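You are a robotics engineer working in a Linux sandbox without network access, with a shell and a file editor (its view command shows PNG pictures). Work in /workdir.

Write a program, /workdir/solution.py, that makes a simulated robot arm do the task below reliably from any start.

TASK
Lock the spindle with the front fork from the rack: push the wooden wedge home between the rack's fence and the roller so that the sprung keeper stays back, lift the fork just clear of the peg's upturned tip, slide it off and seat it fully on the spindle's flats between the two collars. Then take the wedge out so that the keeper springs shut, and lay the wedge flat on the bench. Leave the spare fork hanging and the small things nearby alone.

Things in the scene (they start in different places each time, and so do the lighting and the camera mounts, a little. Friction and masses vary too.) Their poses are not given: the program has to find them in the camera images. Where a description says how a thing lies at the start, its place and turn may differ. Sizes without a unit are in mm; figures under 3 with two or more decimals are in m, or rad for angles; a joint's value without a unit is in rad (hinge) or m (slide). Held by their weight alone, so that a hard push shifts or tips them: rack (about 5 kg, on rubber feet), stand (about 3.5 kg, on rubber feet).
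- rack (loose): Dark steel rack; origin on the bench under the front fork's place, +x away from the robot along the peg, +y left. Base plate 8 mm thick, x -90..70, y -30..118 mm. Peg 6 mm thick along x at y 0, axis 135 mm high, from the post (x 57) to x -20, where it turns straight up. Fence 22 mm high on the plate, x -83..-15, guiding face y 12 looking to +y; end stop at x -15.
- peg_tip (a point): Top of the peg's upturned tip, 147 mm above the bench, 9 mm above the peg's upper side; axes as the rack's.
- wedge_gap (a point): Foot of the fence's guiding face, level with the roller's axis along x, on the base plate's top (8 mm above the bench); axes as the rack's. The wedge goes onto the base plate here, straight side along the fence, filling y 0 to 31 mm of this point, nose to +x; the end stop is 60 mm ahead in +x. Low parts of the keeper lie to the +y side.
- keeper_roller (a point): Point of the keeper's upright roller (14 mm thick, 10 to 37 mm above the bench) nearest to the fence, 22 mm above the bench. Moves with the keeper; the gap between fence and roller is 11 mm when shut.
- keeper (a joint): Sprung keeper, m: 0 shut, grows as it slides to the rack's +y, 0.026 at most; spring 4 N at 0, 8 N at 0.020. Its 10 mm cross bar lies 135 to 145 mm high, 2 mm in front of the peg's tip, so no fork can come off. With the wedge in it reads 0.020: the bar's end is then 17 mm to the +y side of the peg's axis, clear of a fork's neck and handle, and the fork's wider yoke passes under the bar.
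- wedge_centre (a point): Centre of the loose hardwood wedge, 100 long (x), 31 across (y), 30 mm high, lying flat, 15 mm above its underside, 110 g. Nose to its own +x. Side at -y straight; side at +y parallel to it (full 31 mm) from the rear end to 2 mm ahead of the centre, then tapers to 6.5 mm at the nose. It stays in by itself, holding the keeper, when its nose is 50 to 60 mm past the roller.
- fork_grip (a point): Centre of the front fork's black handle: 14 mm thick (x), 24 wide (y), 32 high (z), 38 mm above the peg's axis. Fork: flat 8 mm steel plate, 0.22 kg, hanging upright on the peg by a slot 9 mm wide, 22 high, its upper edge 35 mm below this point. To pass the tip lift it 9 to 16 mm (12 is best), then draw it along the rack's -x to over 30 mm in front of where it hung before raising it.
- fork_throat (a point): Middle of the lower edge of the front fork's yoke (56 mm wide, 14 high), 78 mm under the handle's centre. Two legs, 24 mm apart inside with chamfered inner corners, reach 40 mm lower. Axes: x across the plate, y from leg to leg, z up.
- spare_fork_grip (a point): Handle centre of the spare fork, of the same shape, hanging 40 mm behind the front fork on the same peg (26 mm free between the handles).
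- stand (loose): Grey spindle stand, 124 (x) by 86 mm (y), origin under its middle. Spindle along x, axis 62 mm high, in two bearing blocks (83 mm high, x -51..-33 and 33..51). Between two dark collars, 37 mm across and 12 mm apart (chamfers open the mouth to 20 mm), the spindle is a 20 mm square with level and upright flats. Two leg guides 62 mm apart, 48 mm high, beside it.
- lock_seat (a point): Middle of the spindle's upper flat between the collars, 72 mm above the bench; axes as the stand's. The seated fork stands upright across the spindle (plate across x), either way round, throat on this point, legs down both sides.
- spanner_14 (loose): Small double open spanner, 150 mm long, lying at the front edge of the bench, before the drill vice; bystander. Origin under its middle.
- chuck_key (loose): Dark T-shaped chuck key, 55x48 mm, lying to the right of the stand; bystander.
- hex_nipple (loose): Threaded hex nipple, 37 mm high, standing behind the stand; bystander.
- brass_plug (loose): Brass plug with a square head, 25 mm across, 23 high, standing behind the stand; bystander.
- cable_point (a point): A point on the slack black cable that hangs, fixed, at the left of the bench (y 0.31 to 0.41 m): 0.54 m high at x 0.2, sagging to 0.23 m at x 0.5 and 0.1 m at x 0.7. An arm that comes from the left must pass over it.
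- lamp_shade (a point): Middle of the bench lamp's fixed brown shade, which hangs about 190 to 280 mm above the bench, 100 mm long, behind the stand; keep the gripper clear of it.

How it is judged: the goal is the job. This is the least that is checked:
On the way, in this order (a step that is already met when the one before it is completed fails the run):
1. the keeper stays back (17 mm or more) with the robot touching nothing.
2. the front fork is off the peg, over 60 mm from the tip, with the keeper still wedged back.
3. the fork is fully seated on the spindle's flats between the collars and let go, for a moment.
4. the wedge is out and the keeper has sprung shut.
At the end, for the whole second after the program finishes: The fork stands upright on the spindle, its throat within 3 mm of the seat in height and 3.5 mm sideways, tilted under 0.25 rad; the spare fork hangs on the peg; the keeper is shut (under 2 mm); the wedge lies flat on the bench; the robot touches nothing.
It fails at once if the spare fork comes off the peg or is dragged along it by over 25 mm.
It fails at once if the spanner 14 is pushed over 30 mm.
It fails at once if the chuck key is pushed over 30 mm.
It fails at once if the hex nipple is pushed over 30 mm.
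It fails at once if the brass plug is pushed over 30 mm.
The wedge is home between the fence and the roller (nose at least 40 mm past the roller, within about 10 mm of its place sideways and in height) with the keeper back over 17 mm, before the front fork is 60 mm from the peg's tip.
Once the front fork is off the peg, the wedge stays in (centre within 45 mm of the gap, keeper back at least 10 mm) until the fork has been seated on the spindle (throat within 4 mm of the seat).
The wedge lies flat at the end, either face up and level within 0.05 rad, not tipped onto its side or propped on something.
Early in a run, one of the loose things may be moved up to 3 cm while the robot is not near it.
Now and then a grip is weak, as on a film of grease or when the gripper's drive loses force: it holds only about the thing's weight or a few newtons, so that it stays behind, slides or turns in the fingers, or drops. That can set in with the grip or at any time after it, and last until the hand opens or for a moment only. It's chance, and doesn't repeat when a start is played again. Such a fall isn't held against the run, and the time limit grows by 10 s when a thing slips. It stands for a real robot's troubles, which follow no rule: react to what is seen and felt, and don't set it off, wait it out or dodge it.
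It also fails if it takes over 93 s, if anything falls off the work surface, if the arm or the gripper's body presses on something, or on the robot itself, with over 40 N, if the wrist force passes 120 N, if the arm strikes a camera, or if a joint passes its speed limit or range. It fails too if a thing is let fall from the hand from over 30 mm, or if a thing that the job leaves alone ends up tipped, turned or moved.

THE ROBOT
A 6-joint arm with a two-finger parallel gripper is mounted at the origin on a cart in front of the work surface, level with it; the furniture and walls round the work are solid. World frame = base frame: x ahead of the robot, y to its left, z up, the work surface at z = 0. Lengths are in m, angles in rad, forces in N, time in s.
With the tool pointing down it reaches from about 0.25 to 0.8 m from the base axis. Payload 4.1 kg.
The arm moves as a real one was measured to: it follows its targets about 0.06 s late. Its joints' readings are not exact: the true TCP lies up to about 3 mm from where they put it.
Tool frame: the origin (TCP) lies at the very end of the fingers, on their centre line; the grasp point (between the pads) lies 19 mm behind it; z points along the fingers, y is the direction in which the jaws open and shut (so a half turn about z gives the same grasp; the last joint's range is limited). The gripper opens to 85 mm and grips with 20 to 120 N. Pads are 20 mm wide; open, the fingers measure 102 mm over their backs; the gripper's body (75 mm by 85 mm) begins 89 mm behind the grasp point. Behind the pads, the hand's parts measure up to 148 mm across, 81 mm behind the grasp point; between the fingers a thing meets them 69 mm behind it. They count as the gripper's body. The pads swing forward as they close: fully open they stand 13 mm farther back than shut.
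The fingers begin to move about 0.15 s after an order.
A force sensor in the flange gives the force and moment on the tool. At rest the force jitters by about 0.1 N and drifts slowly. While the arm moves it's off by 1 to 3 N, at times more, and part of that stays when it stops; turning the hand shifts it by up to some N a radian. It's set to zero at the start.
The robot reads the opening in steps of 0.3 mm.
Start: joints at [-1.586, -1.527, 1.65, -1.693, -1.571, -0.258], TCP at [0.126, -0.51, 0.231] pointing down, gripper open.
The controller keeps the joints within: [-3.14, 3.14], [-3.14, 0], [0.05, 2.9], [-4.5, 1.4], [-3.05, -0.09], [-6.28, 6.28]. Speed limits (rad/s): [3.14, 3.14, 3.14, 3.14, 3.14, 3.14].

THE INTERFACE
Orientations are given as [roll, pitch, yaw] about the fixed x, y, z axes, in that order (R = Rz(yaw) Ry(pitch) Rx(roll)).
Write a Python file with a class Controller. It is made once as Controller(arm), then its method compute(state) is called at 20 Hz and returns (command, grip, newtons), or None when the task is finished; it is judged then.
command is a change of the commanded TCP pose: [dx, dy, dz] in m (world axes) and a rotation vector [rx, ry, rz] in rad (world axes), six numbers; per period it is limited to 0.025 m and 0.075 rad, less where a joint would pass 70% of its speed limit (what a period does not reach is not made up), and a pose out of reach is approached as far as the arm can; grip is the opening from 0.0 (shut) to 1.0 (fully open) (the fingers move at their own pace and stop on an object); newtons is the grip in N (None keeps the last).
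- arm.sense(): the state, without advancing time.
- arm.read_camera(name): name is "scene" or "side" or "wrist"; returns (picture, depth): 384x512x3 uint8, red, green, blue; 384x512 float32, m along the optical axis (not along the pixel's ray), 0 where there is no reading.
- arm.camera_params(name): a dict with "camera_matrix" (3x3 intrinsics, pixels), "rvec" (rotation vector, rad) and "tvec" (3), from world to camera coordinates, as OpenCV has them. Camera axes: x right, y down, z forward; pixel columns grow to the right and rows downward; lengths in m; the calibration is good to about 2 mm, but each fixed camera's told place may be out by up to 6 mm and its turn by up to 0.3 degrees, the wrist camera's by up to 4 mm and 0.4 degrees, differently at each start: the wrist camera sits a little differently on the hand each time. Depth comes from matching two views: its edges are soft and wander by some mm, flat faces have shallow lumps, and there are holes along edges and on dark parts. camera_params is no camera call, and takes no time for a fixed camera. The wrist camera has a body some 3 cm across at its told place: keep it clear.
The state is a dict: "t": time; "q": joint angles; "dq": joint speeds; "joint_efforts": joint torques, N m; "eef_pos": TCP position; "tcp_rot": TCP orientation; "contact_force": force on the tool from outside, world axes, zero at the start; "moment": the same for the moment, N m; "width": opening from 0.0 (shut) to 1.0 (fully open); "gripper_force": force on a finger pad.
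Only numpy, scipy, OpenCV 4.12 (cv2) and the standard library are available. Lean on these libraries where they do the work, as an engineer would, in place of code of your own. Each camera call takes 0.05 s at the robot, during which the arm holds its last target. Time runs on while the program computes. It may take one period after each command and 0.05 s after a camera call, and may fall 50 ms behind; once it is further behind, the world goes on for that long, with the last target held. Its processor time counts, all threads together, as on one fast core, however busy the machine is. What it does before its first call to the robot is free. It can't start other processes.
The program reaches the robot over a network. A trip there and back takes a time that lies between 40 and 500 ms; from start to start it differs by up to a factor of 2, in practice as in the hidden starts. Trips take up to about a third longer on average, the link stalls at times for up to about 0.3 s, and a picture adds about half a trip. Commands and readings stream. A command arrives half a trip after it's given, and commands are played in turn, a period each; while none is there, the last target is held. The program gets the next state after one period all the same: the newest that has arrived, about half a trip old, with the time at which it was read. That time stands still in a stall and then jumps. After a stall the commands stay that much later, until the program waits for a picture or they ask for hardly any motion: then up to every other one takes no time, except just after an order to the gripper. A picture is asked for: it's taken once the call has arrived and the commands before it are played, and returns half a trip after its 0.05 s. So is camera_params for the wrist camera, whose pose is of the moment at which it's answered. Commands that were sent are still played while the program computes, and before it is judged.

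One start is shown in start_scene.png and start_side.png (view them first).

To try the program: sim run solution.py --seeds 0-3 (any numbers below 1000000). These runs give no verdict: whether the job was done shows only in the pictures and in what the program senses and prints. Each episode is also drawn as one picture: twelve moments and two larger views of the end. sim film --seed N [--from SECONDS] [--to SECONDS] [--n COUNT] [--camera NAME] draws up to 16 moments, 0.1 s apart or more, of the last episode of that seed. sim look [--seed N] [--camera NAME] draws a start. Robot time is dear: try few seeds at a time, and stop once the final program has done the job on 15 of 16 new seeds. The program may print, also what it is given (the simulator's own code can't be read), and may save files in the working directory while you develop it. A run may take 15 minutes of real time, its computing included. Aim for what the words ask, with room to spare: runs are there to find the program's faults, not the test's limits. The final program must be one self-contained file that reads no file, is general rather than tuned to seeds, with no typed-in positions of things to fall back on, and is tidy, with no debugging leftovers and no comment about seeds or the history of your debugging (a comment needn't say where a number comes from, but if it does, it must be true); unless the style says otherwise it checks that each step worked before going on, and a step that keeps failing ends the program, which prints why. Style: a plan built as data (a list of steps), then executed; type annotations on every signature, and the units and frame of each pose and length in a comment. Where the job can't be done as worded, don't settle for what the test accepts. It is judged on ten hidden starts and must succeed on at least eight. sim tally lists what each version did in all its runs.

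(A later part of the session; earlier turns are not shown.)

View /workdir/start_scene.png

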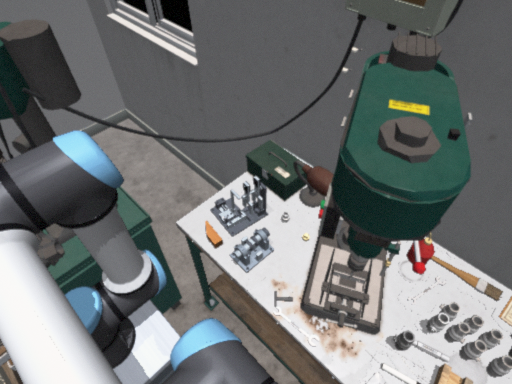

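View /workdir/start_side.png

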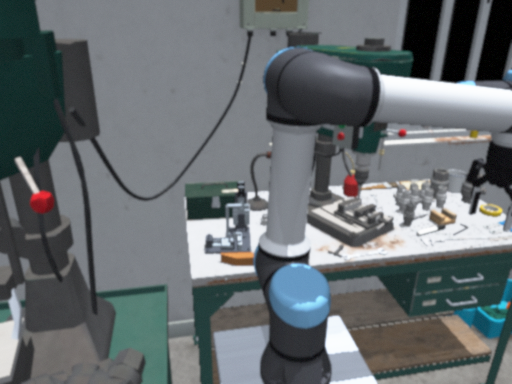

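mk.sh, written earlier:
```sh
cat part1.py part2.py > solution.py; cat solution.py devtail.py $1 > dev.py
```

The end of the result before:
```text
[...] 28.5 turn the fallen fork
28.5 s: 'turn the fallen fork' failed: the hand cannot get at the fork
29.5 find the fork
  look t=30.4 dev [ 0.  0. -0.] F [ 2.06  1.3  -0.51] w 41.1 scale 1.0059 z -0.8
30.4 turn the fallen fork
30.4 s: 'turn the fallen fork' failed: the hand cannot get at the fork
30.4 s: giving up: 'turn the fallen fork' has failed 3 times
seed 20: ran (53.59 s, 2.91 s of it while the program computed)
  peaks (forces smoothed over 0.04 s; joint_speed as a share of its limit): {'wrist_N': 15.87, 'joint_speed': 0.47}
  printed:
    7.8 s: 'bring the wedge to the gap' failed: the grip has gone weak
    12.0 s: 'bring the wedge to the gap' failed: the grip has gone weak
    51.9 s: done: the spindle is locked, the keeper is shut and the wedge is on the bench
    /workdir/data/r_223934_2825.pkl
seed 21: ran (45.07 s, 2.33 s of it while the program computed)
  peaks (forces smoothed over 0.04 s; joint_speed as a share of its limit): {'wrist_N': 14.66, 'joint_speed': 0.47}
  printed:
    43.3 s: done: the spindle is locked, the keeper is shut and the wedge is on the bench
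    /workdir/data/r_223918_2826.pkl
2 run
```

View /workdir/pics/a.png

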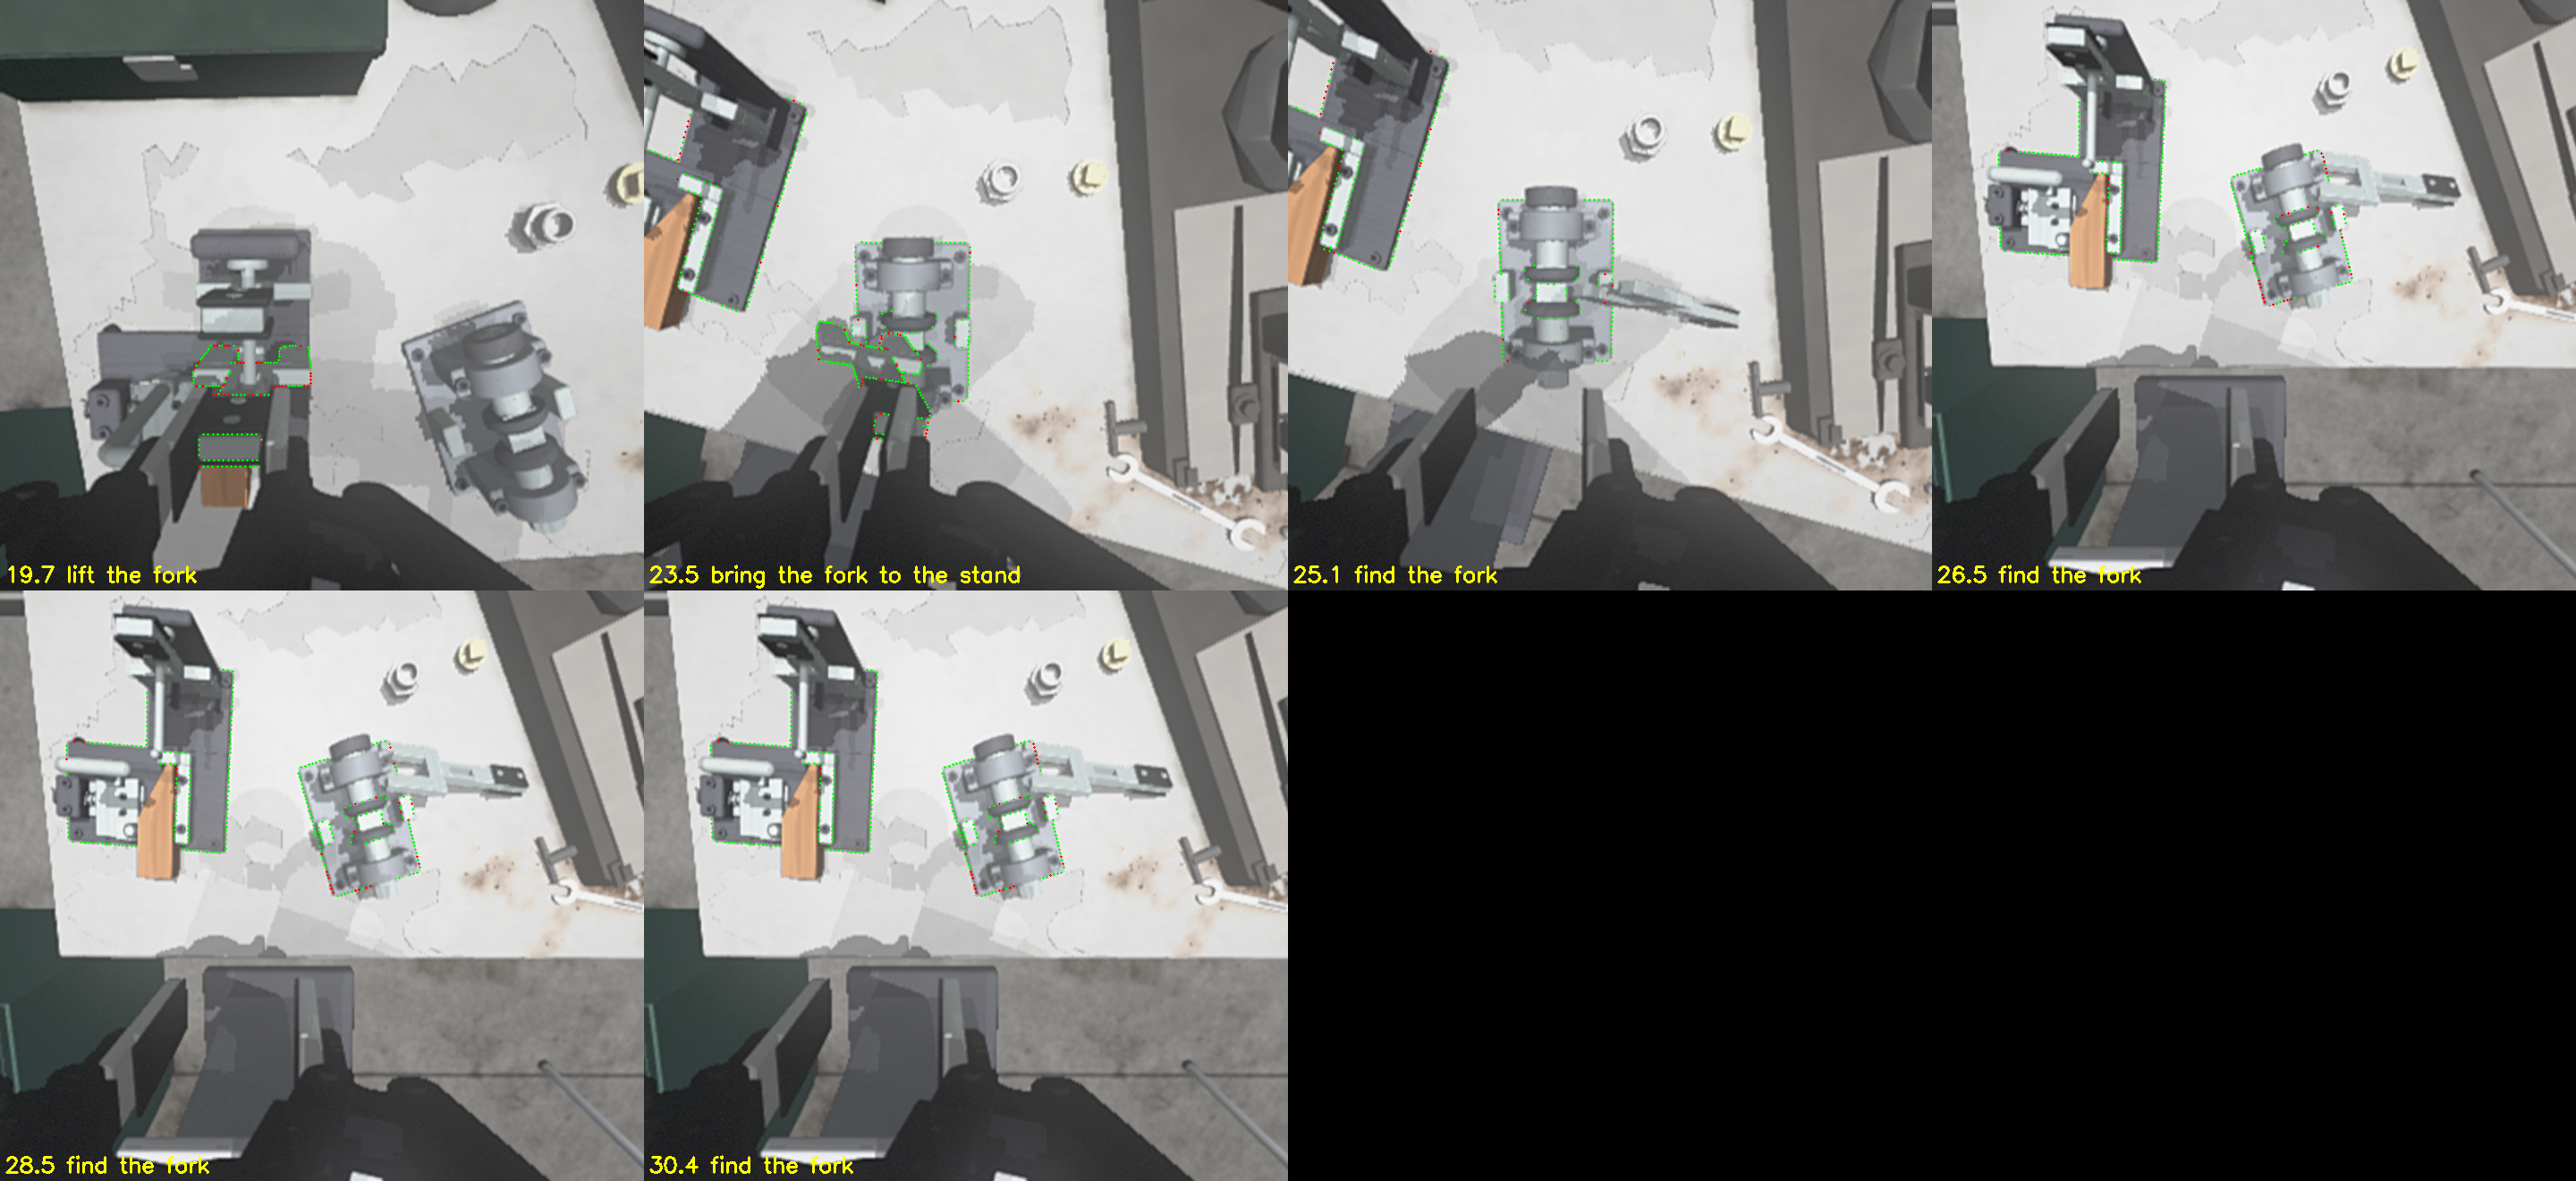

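```bash
cd /workdir && ls && cat mk.sh && wc -l part1.py part2.py && cat part1.py
```

```bash
cd /workdir && head -c 29000 part2.py
```

```bash
cd /workdir && tail -c +29001 part2.py; cat devtail.py inj.py; sim tally
```

```text
data
dev.py
devtail.py
dv.py
inj.py
inject.txt
mk.sh
part1.py
part2.py
pics
probe0.py
probe1.py
probe2.py
refit.py
show.py
slips.py
solution.py
start_scene.png
start_side.png
t1.py
t2.py
t3.py
t4.py
t5.py
t6.py
t7.py
util.py
v0.py
v1.py
v2.py
v3.py
v4.py
v5.py
v6.py
cat part1.py part2.py > solution.py; cat solution.py devtail.py $1 > dev.py
  500 part1.py
  801 part2.py
 1301 total
"""Lock the spindle with the front fork from the rack.

The wrist camera finds each thing by matching a model of convex solids to a picture: a search
on the depth image first, then a fit of the model's edges to the colour image.  The job itself
is the list PLAN at the end of the file, which Controller executes.

Conventions: lengths in m, angles in rad, forces in N, unless a comment or the factor MM says
mm.  A pose is a 4x4 matrix that maps the named thing's frame into the world (robot base)
frame, unless a comment names another frame.  The things' frames are the task's.
"""
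from __future__ import annotations

import copy
import itertools
from dataclasses import dataclass
from typing import Any, Callable, Generator, Sequence

import cv2
import numpy as np
from numpy.typing import ArrayLike
from scipy.optimize import least_squares
from scipy.sparse import coo_matrix
from scipy.sparse.csgraph import connected_components
from scipy.spatial import ConvexHull, KDTree
from scipy.spatial.transform import Rotation, Slerp

Array = np.ndarray
MM = 1e-3  # m per mm
cv2.setNumThreads(1)


# ---------------------------------------------------------------------------------- poses

def poses_from(twists: ArrayLike) -> Array:
    """Pose(s) from [x, y, z (m), rotation vector (rad)], in whichever frame those are given."""
    twists = np.asarray(twists, float)
    out = np.zeros(twists.shape[:-1] + (4, 4))
    out[..., :3, :3] = Rotation.from_rotvec(twists[..., 3:]).as_matrix()
    out[..., :3, 3] = twists[..., :3]
    out[..., 3, 3] = 1.0
    return out


def shift(x: float = 0.0, y: float = 0.0, z: float = 0.0) -> Array:
    """Pure translation; x, y, z in mm, along the axes of the frame it is applied in."""
    return poses_from([x * MM, y * MM, z * MM, 0, 0, 0])


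def turn(x: float = 0.0, y: float = 0.0, z: float = 0.0) -> Array:
    """Pure rotation; rotation vector in rad, about the axes of the frame it is applied in."""
    return poses_from([0, 0, 0, x, y, z])


def inverse(pose: Array) -> Array:
    """The parent frame's pose in the pose's own frame."""
    return np.linalg.inv(pose)


def apply(pose: Array, points: Array) -> Array:
    """Points (m) from the pose's own frame into its parent frame."""
    return points @ pose[:3, :3].T + pose[:3, 3]


def offset(frame: Array, pose: Array) -> Array:
    """Where `pose` is in `frame`: [x, y, z (mm), rotation vector (rad)]."""
    local = inverse(frame) @ pose
    return np.r_[local[:3, 3] / MM, Rotation.from_matrix(local[:3, :3]).as_rotvec()]


def heading(pose: Array) -> float:
    """Yaw (rad) of the pose's x axis about the world's z."""
    return float(np.arctan2(pose[1, 0], pose[0, 0]))


def tilt(pose: Array) -> float:
    """Angle (rad) between the pose's z axis and the world's."""
    return float(np.arccos(np.clip(pose[2, 2], -1.0, 1.0)))


def levelled(pose: Array) -> Array:
    """The pose with its place and heading kept and its z axis made vertical."""
    return poses_from([*pose[:3, 3], 0, 0, heading(pose)])


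# --------------------------------------------------------------------------------- models

@dataclass(frozen=True)
class Solid:
    """A convex solid and how its edges show in a picture.

    look: "bright" or "wood" - the top face is brighter, or more orange, than its surroundings;
    "dark" - the outline is darker inside; "plain" - the outline shows, either way round;
    "none" - only its depth is used.
    """
    corners: Array  # mm, in the model's frame
    look: str


def box(x: Sequence[float], y: Sequence[float], z: Sequence[float], look: str = "none") -> Solid:
    """Box from its two bounds (mm, model frame) on each axis."""
    return Solid(np.array(list(itertools.product(x, y, z)), float), look)


def prism(outline: Sequence[tuple[float, float]], axis: int, half_length: float, look: str) -> Solid:
    """An outline (mm, the model frame's two other axes) drawn out both ways along `axis`."""
    return Solid(np.vstack([np.insert(np.array(outline, float), axis, end, axis=1)
                            for end in (-half_length, half_length)]), look)


def round_bar(rings: Sequence[tuple[float, float]], z: float, look: str = "none") -> Solid:
    """Turned part along x at y 0 and height z, from (x, radius) rings; mm, model frame."""
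    angles = np.linspace(0, 2 * np.pi, 20, endpoint=False)
    return Solid(np.array([(x, r * np.cos(a), z + r * np.sin(a))
                           for x, r in rings for a in angles]), look)


TOP_FACE_LOOKS = ("bright", "wood")


class Model:
    """Sample points on the faces and edges of a union of solids; m, in the model's frame."""

    def __init__(self, solids: Sequence[Solid], spacing: float) -> None:
        """spacing: mean distance (mm) between face samples; edge samples lie twice as close."""
        hulls = [ConvexHull(solid.corners * MM) for solid in solids]
        self.planes = [np.unique(hull.equations.round(7), axis=0) for hull in hulls]
        rng = np.random.default_rng(0)
        faces = np.vstack([self._face_samples(hull, spacing * MM, rng) for hull in hulls])
        faces = faces[self.distance(faces[:, :3] + faces[:, 3:] * MM) > 0]
        self.corners = np.vstack([hull.points for hull in hulls])
        self.points, self.normals = faces[:, :3], faces[:, 3:]
        edges = [(sample, solid.look) for solid, hull in zip(solids, hulls) if solid.look != "none"
                 for sample in self._edge_samples(hull, spacing * MM / 2, solid.look in TOP_FACE_LOOKS)]
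        # Per edge sample: its point, the edge's direction, the normals of the two faces there.
        samples = np.array([sample for sample, _ in edges]).reshape(-1, 4, 3)
        beside = 0.3 * MM * (samples[:, 2] - samples[:, 3])
        free = (self.distance(samples[:, 0] + beside) > 0) & (self.distance(samples[:, 0] - beside) > 0)
        self.edges = samples[free]  # without the seams between solids
        self.looks = np.array([look for _, look in edges])[free]

    @staticmethod
    def _face_samples(hull: ConvexHull, spacing: float, rng: np.random.Generator) -> Array:
        triangles = hull.points[hull.simplices]
        areas = np.linalg.norm(np.cross(triangles[:, 1] - triangles[:, 0],
                                        triangles[:, 2] - triangles[:, 0]), axis=1) / 2
        which = np.searchsorted(np.cumsum(areas), np.arange(0.5, areas.sum() / spacing ** 2) * spacing ** 2)
        points = np.einsum("nk,nkj->nj", rng.dirichlet([1, 1, 1], len(which)), triangles[which])
        return np.hstack([points, hull.equations[which, :3]])

    @staticmethod
    def _edge_samples(hull: ConvexHull, spacing: float, top_only: bool) -> list[Array]:
        samples = []
        for i, neighbours in enumerate(hull.neighbors):
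            for j in neighbours[neighbours > i]:
                upper, lower = sorted(hull.equations[[i, j], :3], key=lambda n: -n[2])
                if upper @ lower > 0.9999 or (top_only and upper[2] < 0.9999):
                    continue
                a, b = hull.points[np.intersect1d(hull.simplices[i], hull.simplices[j])]
                length = np.linalg.norm(b - a)
                count = max(1, int(length / spacing) - 1)
                samples += [np.array([a + (b - a) * (k + 1) / (count + 1), (b - a) / length, upper, lower])
                            for k in range(count)]
        return samples

    def distance(self, points: Array) -> Array:
        """Lower bound (m) on each point's distance from the model; negative inside it."""
        return np.min([(points @ p[:, :3].T + p[:, 3]).max(axis=1) for p in self.planes], axis=0)

    def distance_at(self, pose: Array, points: Array) -> Array:
        """The same, with the model at `pose` and the points (m) in the world."""
        return self.distance(apply(inverse(pose), points))

    def hides(self, points: Array, eye: Array) -> Array:
        """Which points the model hides from `eye`; both in m, in the model's frame."""
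        rays = eye - points
        rays /= np.linalg.norm(rays, axis=1, keepdims=True)
        hidden = np.zeros(len(points), bool)
        for p in self.planes:
            rate = rays @ p[:, :3].T + 1e-12
            crossing = -(points @ p[:, :3].T + p[:, 3] + 0.1 * MM) / rate
            enter = np.where(rate < 0, crossing, 0.0).max(axis=1).clip(0.0)
            hidden |= enter < np.where(rate > 0, crossing, np.inf).min(axis=1)
        return hidden


# All sizes in mm, in each thing's own frame.  Those the task does not state were measured in
# wrist pictures.
RACK = Model([
    box((-90, 0), (-30, 118), (0, 8), "dark"),        # base plate, front part
    box((-10, 70), (-30, 45), (0, 8), "dark"),        # base plate, rear part
    box((-83, -15), (0, 12), (8, 30), "bright"),      # fence
    box((-15, -5), (0, 31), (8, 30), "bright"),       # end stop
    box((-68, -36), (98, 114), (8, 39)),              # spring block
    box((57, 69), (-20, 20), (8, 150)),               # post
    box((-23, 57), (-3, 3), (132, 138)),              # peg
    box((33, 47), (-12, 12), (109, 189)),             # spare fork: handle and neck ...
    box((36, 44), (-28, 28), (55, 109)),              # ... yoke and legs
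], spacing=8)
KEEPER = Model([                                      # rack's frame, when shut
    box((-82, -31), (27, 65), (10, 25), "bright"),    # slide
    box((-82, -68), (23, 37), (10, 38)),              # roller
    box((-36, -26), (39, 49), (25, 140)),             # upright
    box((-36, -26), (-3, 49), (135, 145)),            # cross bar
], spacing=4)
STAND = Model([
    box((-62, 62), (-43, 43), (0, 10), "plain"),      # base plate
    box((-10, 10), (31, 41), (10, 48), "bright"),     # leg guides
    box((-10, 10), (-41, -31), (10, 48), "bright"),
    box((-6, 6), (-10, 10), (52, 72), "bright"),      # flats
    *[solid for s in (-1, 1) for solid in (
        round_bar([(6 * s, 14.5), (10 * s, 18.5), (16 * s, 18.5)], 62, "dark"),  # collar
        round_bar([(16 * s, 11), (64 * s, 11)], 62),                             # spindle
        round_bar([(33 * s, 21), (51 * s, 21)], 62),                             # bearing
        box((33 * s, 51 * s), (-30, 30), (10, 46)))],                            # its foot
], spacing=7)
WEDGE = Model([prism([(-50, -15.5), (50, -15.5), (50, -9), (2, 15.5), (-50, 15.5)], 2, 15, "wood")], spacing=5)
FORK = Model([                                        # origin at the handle's centre
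    box((-7, 7), (-12, 12), (-16, 16), "dark"),       # handle
    box((-4.4, 4.4), (-10, 10), (0, 17), "bright"),   # the plate's end, which shows in the handle
    box((-4, 4), (-10, 10), (-64, -16), "plain"),     # neck
    box((-4, 4), (-28, 28), (-78, -64), "plain"),     # yoke
    *[prism([(12 * s, -78), (28 * s, -78), (28 * s, -118), (16 * s, -118), (12 * s, -112)], 0, 4, "plain")
      for s in (-1, 1)],                              # legs
], spacing=3)
HAND = Model([                                        # tool frame; 41 mm open, with room to spare
    box((-11, 11), (16, 30), (-60, 0)),               # fingers
    box((-11, 11), (-30, -16), (-60, 0)),
    prism([(-42, -58), (42, -58), (68, -90), (68, -125), (-68, -125), (-68, -90)], 0, 21, "none"),  # knuckles
    box((-42, 42), (-47, 47), (-360, -105)),          # body and wrist
    box((40, 90), (-5, 45), (-215, -165)),            # camera
], spacing=30)
# The black pad faces of the fully open gripper; mm, tool frame.
PADS = Model([box((-10, 10), (42.5 * s, 43.5 * s), (-76, -14), "dark") for s in (-1, 1)], spacing=3)


# --------------------------------------------------------------------------------- vision

class Picture:
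    """A wrist picture with the camera's pose (world) when it was taken."""

    def __init__(self, colour: Array, depth: Array, intrinsics: Array, camera: Array) -> None:
        self.depth = depth  # m along the optical axis, 0 where unknown
        self.focal, self.centre = intrinsics[0, 0], intrinsics[:2, 2]  # pixels
        self.camera = camera
        red, green, blue = colour.astype(np.float32).transpose(2, 0, 1)
        self.grey = (red + green + blue) / 3
        self.orange = red - blue
        self.wood = (red - blue > 0.28 * red) & (red - green > 0.1 * red) & (red > 30)

    def pixels(self, points: Array) -> Array:
        """Pixel (column, row) of points given in m in the camera's frame."""
        return points[..., :2] / points[..., 2:] * self.focal + self.centre

    def sample(self, image: Array, points: Array) -> Array:
        """The image's values where the points (m, camera frame) appear; 0 off the image."""
        u, v = np.moveaxis(np.rint(self.pixels(points)).astype(np.int32), -1, 0)
        inside = (u >= 0) & (u < image.shape[1]) & (v >= 0) & (v < image.shape[0])
        return image[v * inside, u * inside] * inside

    def cloud(self, mask: Array | bool = True, stride: int = 2) -> Array:
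        """World points (m) of every stride-th pixel within the mask."""
        v, u = np.array(np.nonzero(((self.depth > 0) & mask)[::stride, ::stride])) * stride
        rays = np.c_[(np.c_[u, v] - self.centre) / self.focal, np.ones(len(u))]
        return apply(self.camera, rays * self.depth[v, u, None])

    def smooth(self) -> Array:
        """Mask of the pixels away from jumps in depth, where readings float in mid-air."""
        known = np.where(self.depth > 0, self.depth, cv2.medianBlur(self.depth.astype(np.float32), 3))
        return cv2.morphologyEx(known, cv2.MORPH_GRADIENT, np.ones((3, 3))) < 10 * MM

    def showing_only(self, points: Array) -> Picture:
        """A copy in which all but these points (m, world) seems to lie 30 mm further off."""
        u, v = np.rint(self.pixels(apply(inverse(self.camera), points))).astype(int).T
        kept = np.zeros(self.depth.shape, np.uint8)
        kept[v, u] = 1
        only = copy.copy(self)
        only.depth = self.depth + 30 * MM * (self.depth > 0) * (1 - cv2.dilate(kept, np.ones((3, 3))))
        return only

    def bench_plane(self) -> Array:
        """The bench as [slope along x, slope along y, height (m) under the camera]; world."""
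        points = self.cloud(stride=4)
        terms = np.c_[points[:, :2] - self.camera[:2, 3], np.ones(len(points))]
        plane = np.zeros(3)
        for band in (12, 5, 3, 1.5, 1.5):  # mm
            near = np.abs(terms @ plane - points[:, 2]) < band * MM
            plane = np.linalg.lstsq(terms[near], points[near, 2], rcond=None)[0]
        return plane


def depth_scores(model: Model, poses: Array, picture: Picture, tolerance: float) -> Array:
    """For each pose, the model's surface that the depth image confirms (to `tolerance`, m)
    less the surface that it sees through, as a share of the surface that faces the camera."""
    in_camera = (inverse(picture.camera) @ poses).astype(np.float32)
    eyes = -np.einsum("hji,hj->hi", in_camera[:, :3, :3], in_camera[:, :3, 3])
    view = eyes / np.linalg.norm(eyes, axis=1, keepdims=True)
    merit = ((model.normals @ view[::len(view) // 40 + 1].T).clip(0) ** 2).mean(axis=1).cumsum()
    picked = np.searchsorted(merit, np.linspace(0, merit[-1], 162)[1:-1])  # favour faces seen squarely
    points = model.points[picked].astype(np.float32) @ in_camera[:, :3, :3].transpose(0, 2, 1)
    points += in_camera[:, None, :3, 3]
    seen = picture.sample(picture.depth, points)
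    slant = (view @ model.normals[picked].T).clip(0.3)
    beyond = (seen - points[..., 2]) * slant / tolerance
    votes = (1 - beyond ** 2).clip(np.where(beyond > 0, -0.5, 0))
    if "wood" in model.looks:
        votes[(beyond > -1) & ~picture.sample(picture.wood, points)] = -0.5
    return (votes * (seen > 0)).mean(axis=1)


def search(model: Model, guesses: Array, span: ArrayLike, picture: Picture) -> Array:
    """The pose that best explains the depth image, near one of the guessed poses.

    span: how far it may lie from a guess, [x, y, z (mm), rotations (rad)] in the model's frame.
    """
    rng = np.random.default_rng(0)
    span = np.asarray(span) * [MM, MM, MM, 1, 1, 1]
    best = guesses.reshape(-1, 4, 4)
    for share, tolerance, keep in ((1.0, 6, 24), (0.35, 5, 12), (0.15, 4, 6), (0.06, 4, 1)):
        parents = np.tile(best, (max(1, 600 // len(best)), 1, 1))
        tries = np.vstack([best, parents @ poses_from(rng.uniform(-1, 1, (len(parents), 6)) * span * share)])
        best = tries[np.argsort(-depth_scores(model, tries, picture, tolerance * MM))[:keep]]
    return best[0]


def match_edges(model: Model, pose: Array, picture: Picture, reach: float) -> tuple[Array, Array, Array, int]:
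    """Look up to `reach` pixels across each visible model edge for the picture's edge.

    Returns the matched points (m, model frame), the image normals there, the pixels found,
    and how many edge samples were visible.
    """
    in_camera = inverse(picture.camera) @ pose
    eye = inverse(in_camera)[:3, 3]
    points, along, upper, lower = model.edges.transpose(1, 0, 2)
    upper_seen = np.sum((eye - points) * upper, axis=1) > 0
    lower_seen = np.sum((eye - points) * lower, axis=1) > 0
    of_top = np.isin(model.looks, TOP_FACE_LOOKS)
    outward = np.where(of_top[:, None], lower, upper + lower)
    placed = apply(in_camera, points)
    pixels = picture.pixels(placed)
    seen = picture.sample(picture.depth, placed)
    use = np.where(of_top, upper_seen, upper_seen != lower_seen)
    rays = (eye - points) / np.linalg.norm(eye - points, axis=1, keepdims=True)
    length = np.linalg.norm(np.cross(along, rays), axis=1)  # thin out the foreshortened edges
    use &= np.diff(np.floor(np.cumsum(length)), prepend=0) > 0
    use &= np.all((pixels > reach + 2) & (pixels < np.array(picture.depth.shape[::-1]) - reach - 3), axis=1)
    use &= (seen == 0) | (seen > placed[:, 2] - 15 * MM)
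    use[use] = ~model.hides(points[use] + 0.3 * MM * outward[use], eye)
    if not use.any():
        return points[use], pixels[use], pixels[use], 0
    points, pixels, looks = points[use], pixels[use], model.looks[use]
    tangents = picture.pixels(apply(in_camera, points + MM * along[use])) - pixels
    normals = tangents[:, ::-1] * [1, -1] / np.linalg.norm(tangents, axis=1, keepdims=True)
    outside = picture.pixels(apply(in_camera, points + MM * outward[use])) - pixels
    normals *= np.sign(np.sum(normals * outside, axis=1, keepdims=True))

    steps = np.arange(-reach - 1, reach + 1.01, 0.5)  # pixels along the outward normal
    lines = (pixels[:, None] + steps[:, None] * normals[:, None]).astype(np.float32)
    grey, orange = (cv2.remap(image, lines, None, cv2.INTER_CUBIC) for image in (picture.grey, picture.orange))
    profile = np.where((looks == "wood")[:, None], orange, grey)
    rise = profile[:, 2:] - profile[:, :-2]
    rise = np.select([(looks == "dark")[:, None], (looks == "plain")[:, None]], [rise, np.abs(rise)], -rise)
    before, here, after = rise[:, :-2], rise[:, 1:-1], rise[:, 2:]
    strength = np.where((here >= before) & (here > after) & (here > 4), here, 0.0)
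    peak = np.argmax(np.sqrt(strength) * np.exp(-0.5 * (steps[2:-2] / reach) ** 2), axis=1)
    found = np.flatnonzero(strength.max(axis=1) > 0)
    before, here, after = (a[found, peak[found]] for a in (before, here, after))
    across = steps[2:-2][peak[found]] + 0.25 * (before - after) / (before - 2 * here + after)
    return points[found], normals[found], pixels[found] + across[:, None] * normals[found], int(use.sum())


def match_faces(model: Model, pose: Array, picture: Picture) -> tuple[Array, Array, Array]:
    """Face samples seen squarely: their points (m) and normals in the model's frame, and the
    points (m, camera frame) that the depth image shows there."""
    in_camera = inverse(picture.camera) @ pose
    placed = apply(in_camera, model.points)
    square = -np.sum(placed * (model.normals @ in_camera[:3, :3].T), axis=1) > 0.6 * np.linalg.norm(placed, axis=1)
    seen = picture.sample(picture.depth, placed)
    use = square & (np.abs(seen - placed[:, 2]) < 6 * MM)
    return model.points[use], model.normals[use], placed[use] * (seen[use] / placed[use, 2])[:, None]


@dataclass(frozen=True)
class Fit:
    pose: Array         # world
    depth_score: float  # see depth_scores
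    edge_count: int     # edge samples that lie on an edge in the picture
    edge_share: float   # ... as a share of the visible ones


def best_fit(fits: Sequence[Fit | None]) -> Fit | None:
    """The best of the fits that the picture bears out."""
    good = [fit for fit in fits if fit and fit.depth_score > 0.1 and fit.edge_count >= 25 and fit.edge_share > 0.5]
    return max(good, key=lambda fit: fit.depth_score * fit.edge_share ** 2, default=None)


def refine(model: Model, pose: Array, spread: ArrayLike, picture: Picture,
           reaches: Sequence[float] = (5, 3, 2), use_depth: bool = True) -> Fit:
    """Fit the pose to the picture's edges and depth.

    spread: the expected error of `pose`, [x, y, z (mm), rotations (rad)] in the model's frame;
    0 holds that freedom fixed.  reaches: the edge search's range (pixels) in each round.
    """
    scale = np.diag(np.asarray(spread) * [MM, MM, MM, 1, 1, 1])[np.asarray(spread) > 0]
    start = inverse(picture.camera) @ pose
    change = np.zeros(len(scale))
    for reach in reaches:
        current = pose @ poses_from(change @ scale)
        points, normals, targets, visible = match_edges(model, current, picture, reach)
        face_points, face_normals, measured = match_faces(model, current, picture)

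        def edge_errors(in_camera: Array) -> Array:  # pixels
            return np.sum((picture.pixels(apply(in_camera, points)) - targets) * normals, axis=1)

        def residuals(values: Array) -> Array:
            in_camera = start @ poses_from(values @ scale)
            gaps = np.sum((apply(in_camera, face_points) - measured) * (face_normals @ in_camera[:3, :3].T), axis=1)
            errors = np.r_[edge_errors(in_camera) / (0.2 * reach), gaps * use_depth / (1.5 * MM)]
            return np.r_[np.sign(errors) * np.sqrt(np.log1p(errors ** 2)), values]  # Cauchy loss; plain prior

        change = least_squares(residuals, change, max_nfev=12, xtol=1e-3, ftol=1e-4).x
    on_edge = np.abs(edge_errors(start @ poses_from(change @ scale))) < 1.0
    pose = pose @ poses_from(change @ scale)
    score = float(depth_scores(model, pose[None], picture, 4 * MM)[0])
    return Fit(pose, score, int(on_edge.sum()), on_edge.sum() / max(visible, 1))


def track(model: Model, guess: Array, span: ArrayLike, spread: ArrayLike, picture: Picture) -> Fit | None:
    """Find a thing at its guessed pose or within `span` of it (see search and refine);
    None if the picture does not bear it out."""
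    return best_fit([refine(model, start, spread, picture) for start in (guess, search(model, guess, span, picture))])


def find_anywhere(model: Model, landmarks: Array, height: float, headings: Array, picture: Picture) -> Fit | None:
    """Find a near-level thing whose origin is at `height` (m, world) and near one of the landmark
    points (m, world), turned near one of the headings (rad)."""
    cells, counts = np.unique(np.rint(landmarks[:, :2] / (12 * MM)), axis=0, return_counts=True)
    guesses = [[x, y, height, 0, 0, yaw] for x, y in cells[counts >= 2] * 12 * MM for yaw in headings]
    if not guesses:
        return None
    guesses = poses_from(guesses)
    guesses = guesses[np.argsort(-depth_scores(model, guesses, picture, 7 * MM))]
    fits = []
    while len(guesses) and len(fits) < 3:
        fits.append(track(model, guesses[0], (14, 14, 0, 0, 0, 0.2), (3, 3, 2, 0, 0, 0.03), picture))
        apart = np.linalg.norm(guesses[:, :3, 3] - guesses[0, :3, 3], axis=1) > 20 * MM
        guesses = guesses[apart | (guesses[:, :3, 0] @ guesses[0, :3, 0] < 0.9)]
    return best_fit(fits)


def find_wedge(picture: Picture) -> Fit | None:
    """Find the wedge wherever its colour shows over the bench."""
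    points = picture.cloud(picture.wood)
    points = points[(points[:, 2] > 15 * MM) & (points[:, 2] < 90 * MM)]
    if len(points) == 0:
        return None
    return find_anywhere(WEDGE, points, np.percentile(points[:, 2], 65) - 15 * MM,
                         np.linspace(-np.pi, np.pi, 24, endpoint=False), picture)


def fit_stray_fork(guesses: Array, span: ArrayLike, points: Array, picture: Picture) -> Fit | None:
    """Fit the fork, from guessed poses (world), to a group of points (m, world) that it must explain."""
    only = picture.showing_only(points)
    guesses = guesses[np.argsort(-depth_scores(FORK, guesses, only, 8 * MM))[:8]]
    rough = search(FORK, search(FORK, guesses, span, only), np.asarray(span) / 2, only)
    fit = refine(FORK, rough, (2, 3, 3, 0.05, 0.05, 0.08), picture)
    explained = np.mean(FORK.distance_at(fit.pose, points) < 3.5 * MM)
    return fit if explained > 0.65 and fit.depth_score + fit.edge_share > 0.9 else None


def find_lying_fork(strays: Array, picture: Picture) -> Fit | None:
    """Find the fork, lying or leaning, among points (m, world) that no known thing explains."""
    pairs = KDTree(strays).query_pairs(7 * MM, output_type="ndarray")
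    links = coo_matrix((np.ones(len(pairs)), pairs.T), shape=(len(strays), len(strays)))
    labels = connected_components(links, directed=False)[1]
    fits = []
    for label in np.flatnonzero(np.bincount(labels) >= 200):
        points = strays[labels == label]
        length, _, normal = np.linalg.svd(points - points.mean(axis=0), full_matrices=False)[2]
        if not 60 * MM < np.ptp(points @ length) < 180 * MM:
            continue
        plane = np.eye(4)
        plane[:3] = np.c_[normal, np.cross(length, normal), length, points.mean(axis=0)]
        guesses = np.array([plane @ turn(x=angle) @ shift(z=z) for z in (15, 35, 55, 75, 95)
                            for angle in np.linspace(0, 2 * np.pi, 24, endpoint=False)])
        fits.append(fit_stray_fork(guesses, (6, 12, 14, 0.15, 0.1, 0.2), points, picture))
    return max(filter(None, fits), key=lambda fit: fit.depth_score + fit.edge_share, default=None)


def find_perched_fork(strays: Array, stand: Array, picture: Picture) -> Fit | None:
    """Find the fork, standing askew on the stand (pose, world), among the same stray points."""
    local = apply(inverse(stand), strays)
    points = strays[(np.hypot(local[:, 0], local[:, 1]) < 70 * MM) & (local[:, 2] > 90 * MM)]
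    if len(points) < 60:
        return None
    top = np.eye(4)
    top[:3] = np.c_[stand[:3, :3], points[points[:, 2] > points[:, 2].max() - 8 * MM].mean(axis=0)]
    leans = np.linspace(-0.5, 0.5, 9)
    guesses = np.array([top @ turn(roll, pitch, yaw) @ shift(z=-15)
                        for roll, pitch, yaw in itertools.product(leans, leans, leans[::2])])
    return fit_stray_fork(guesses, (4, 4, 3, 0.08, 0.08, 0.2), points, picture)
```

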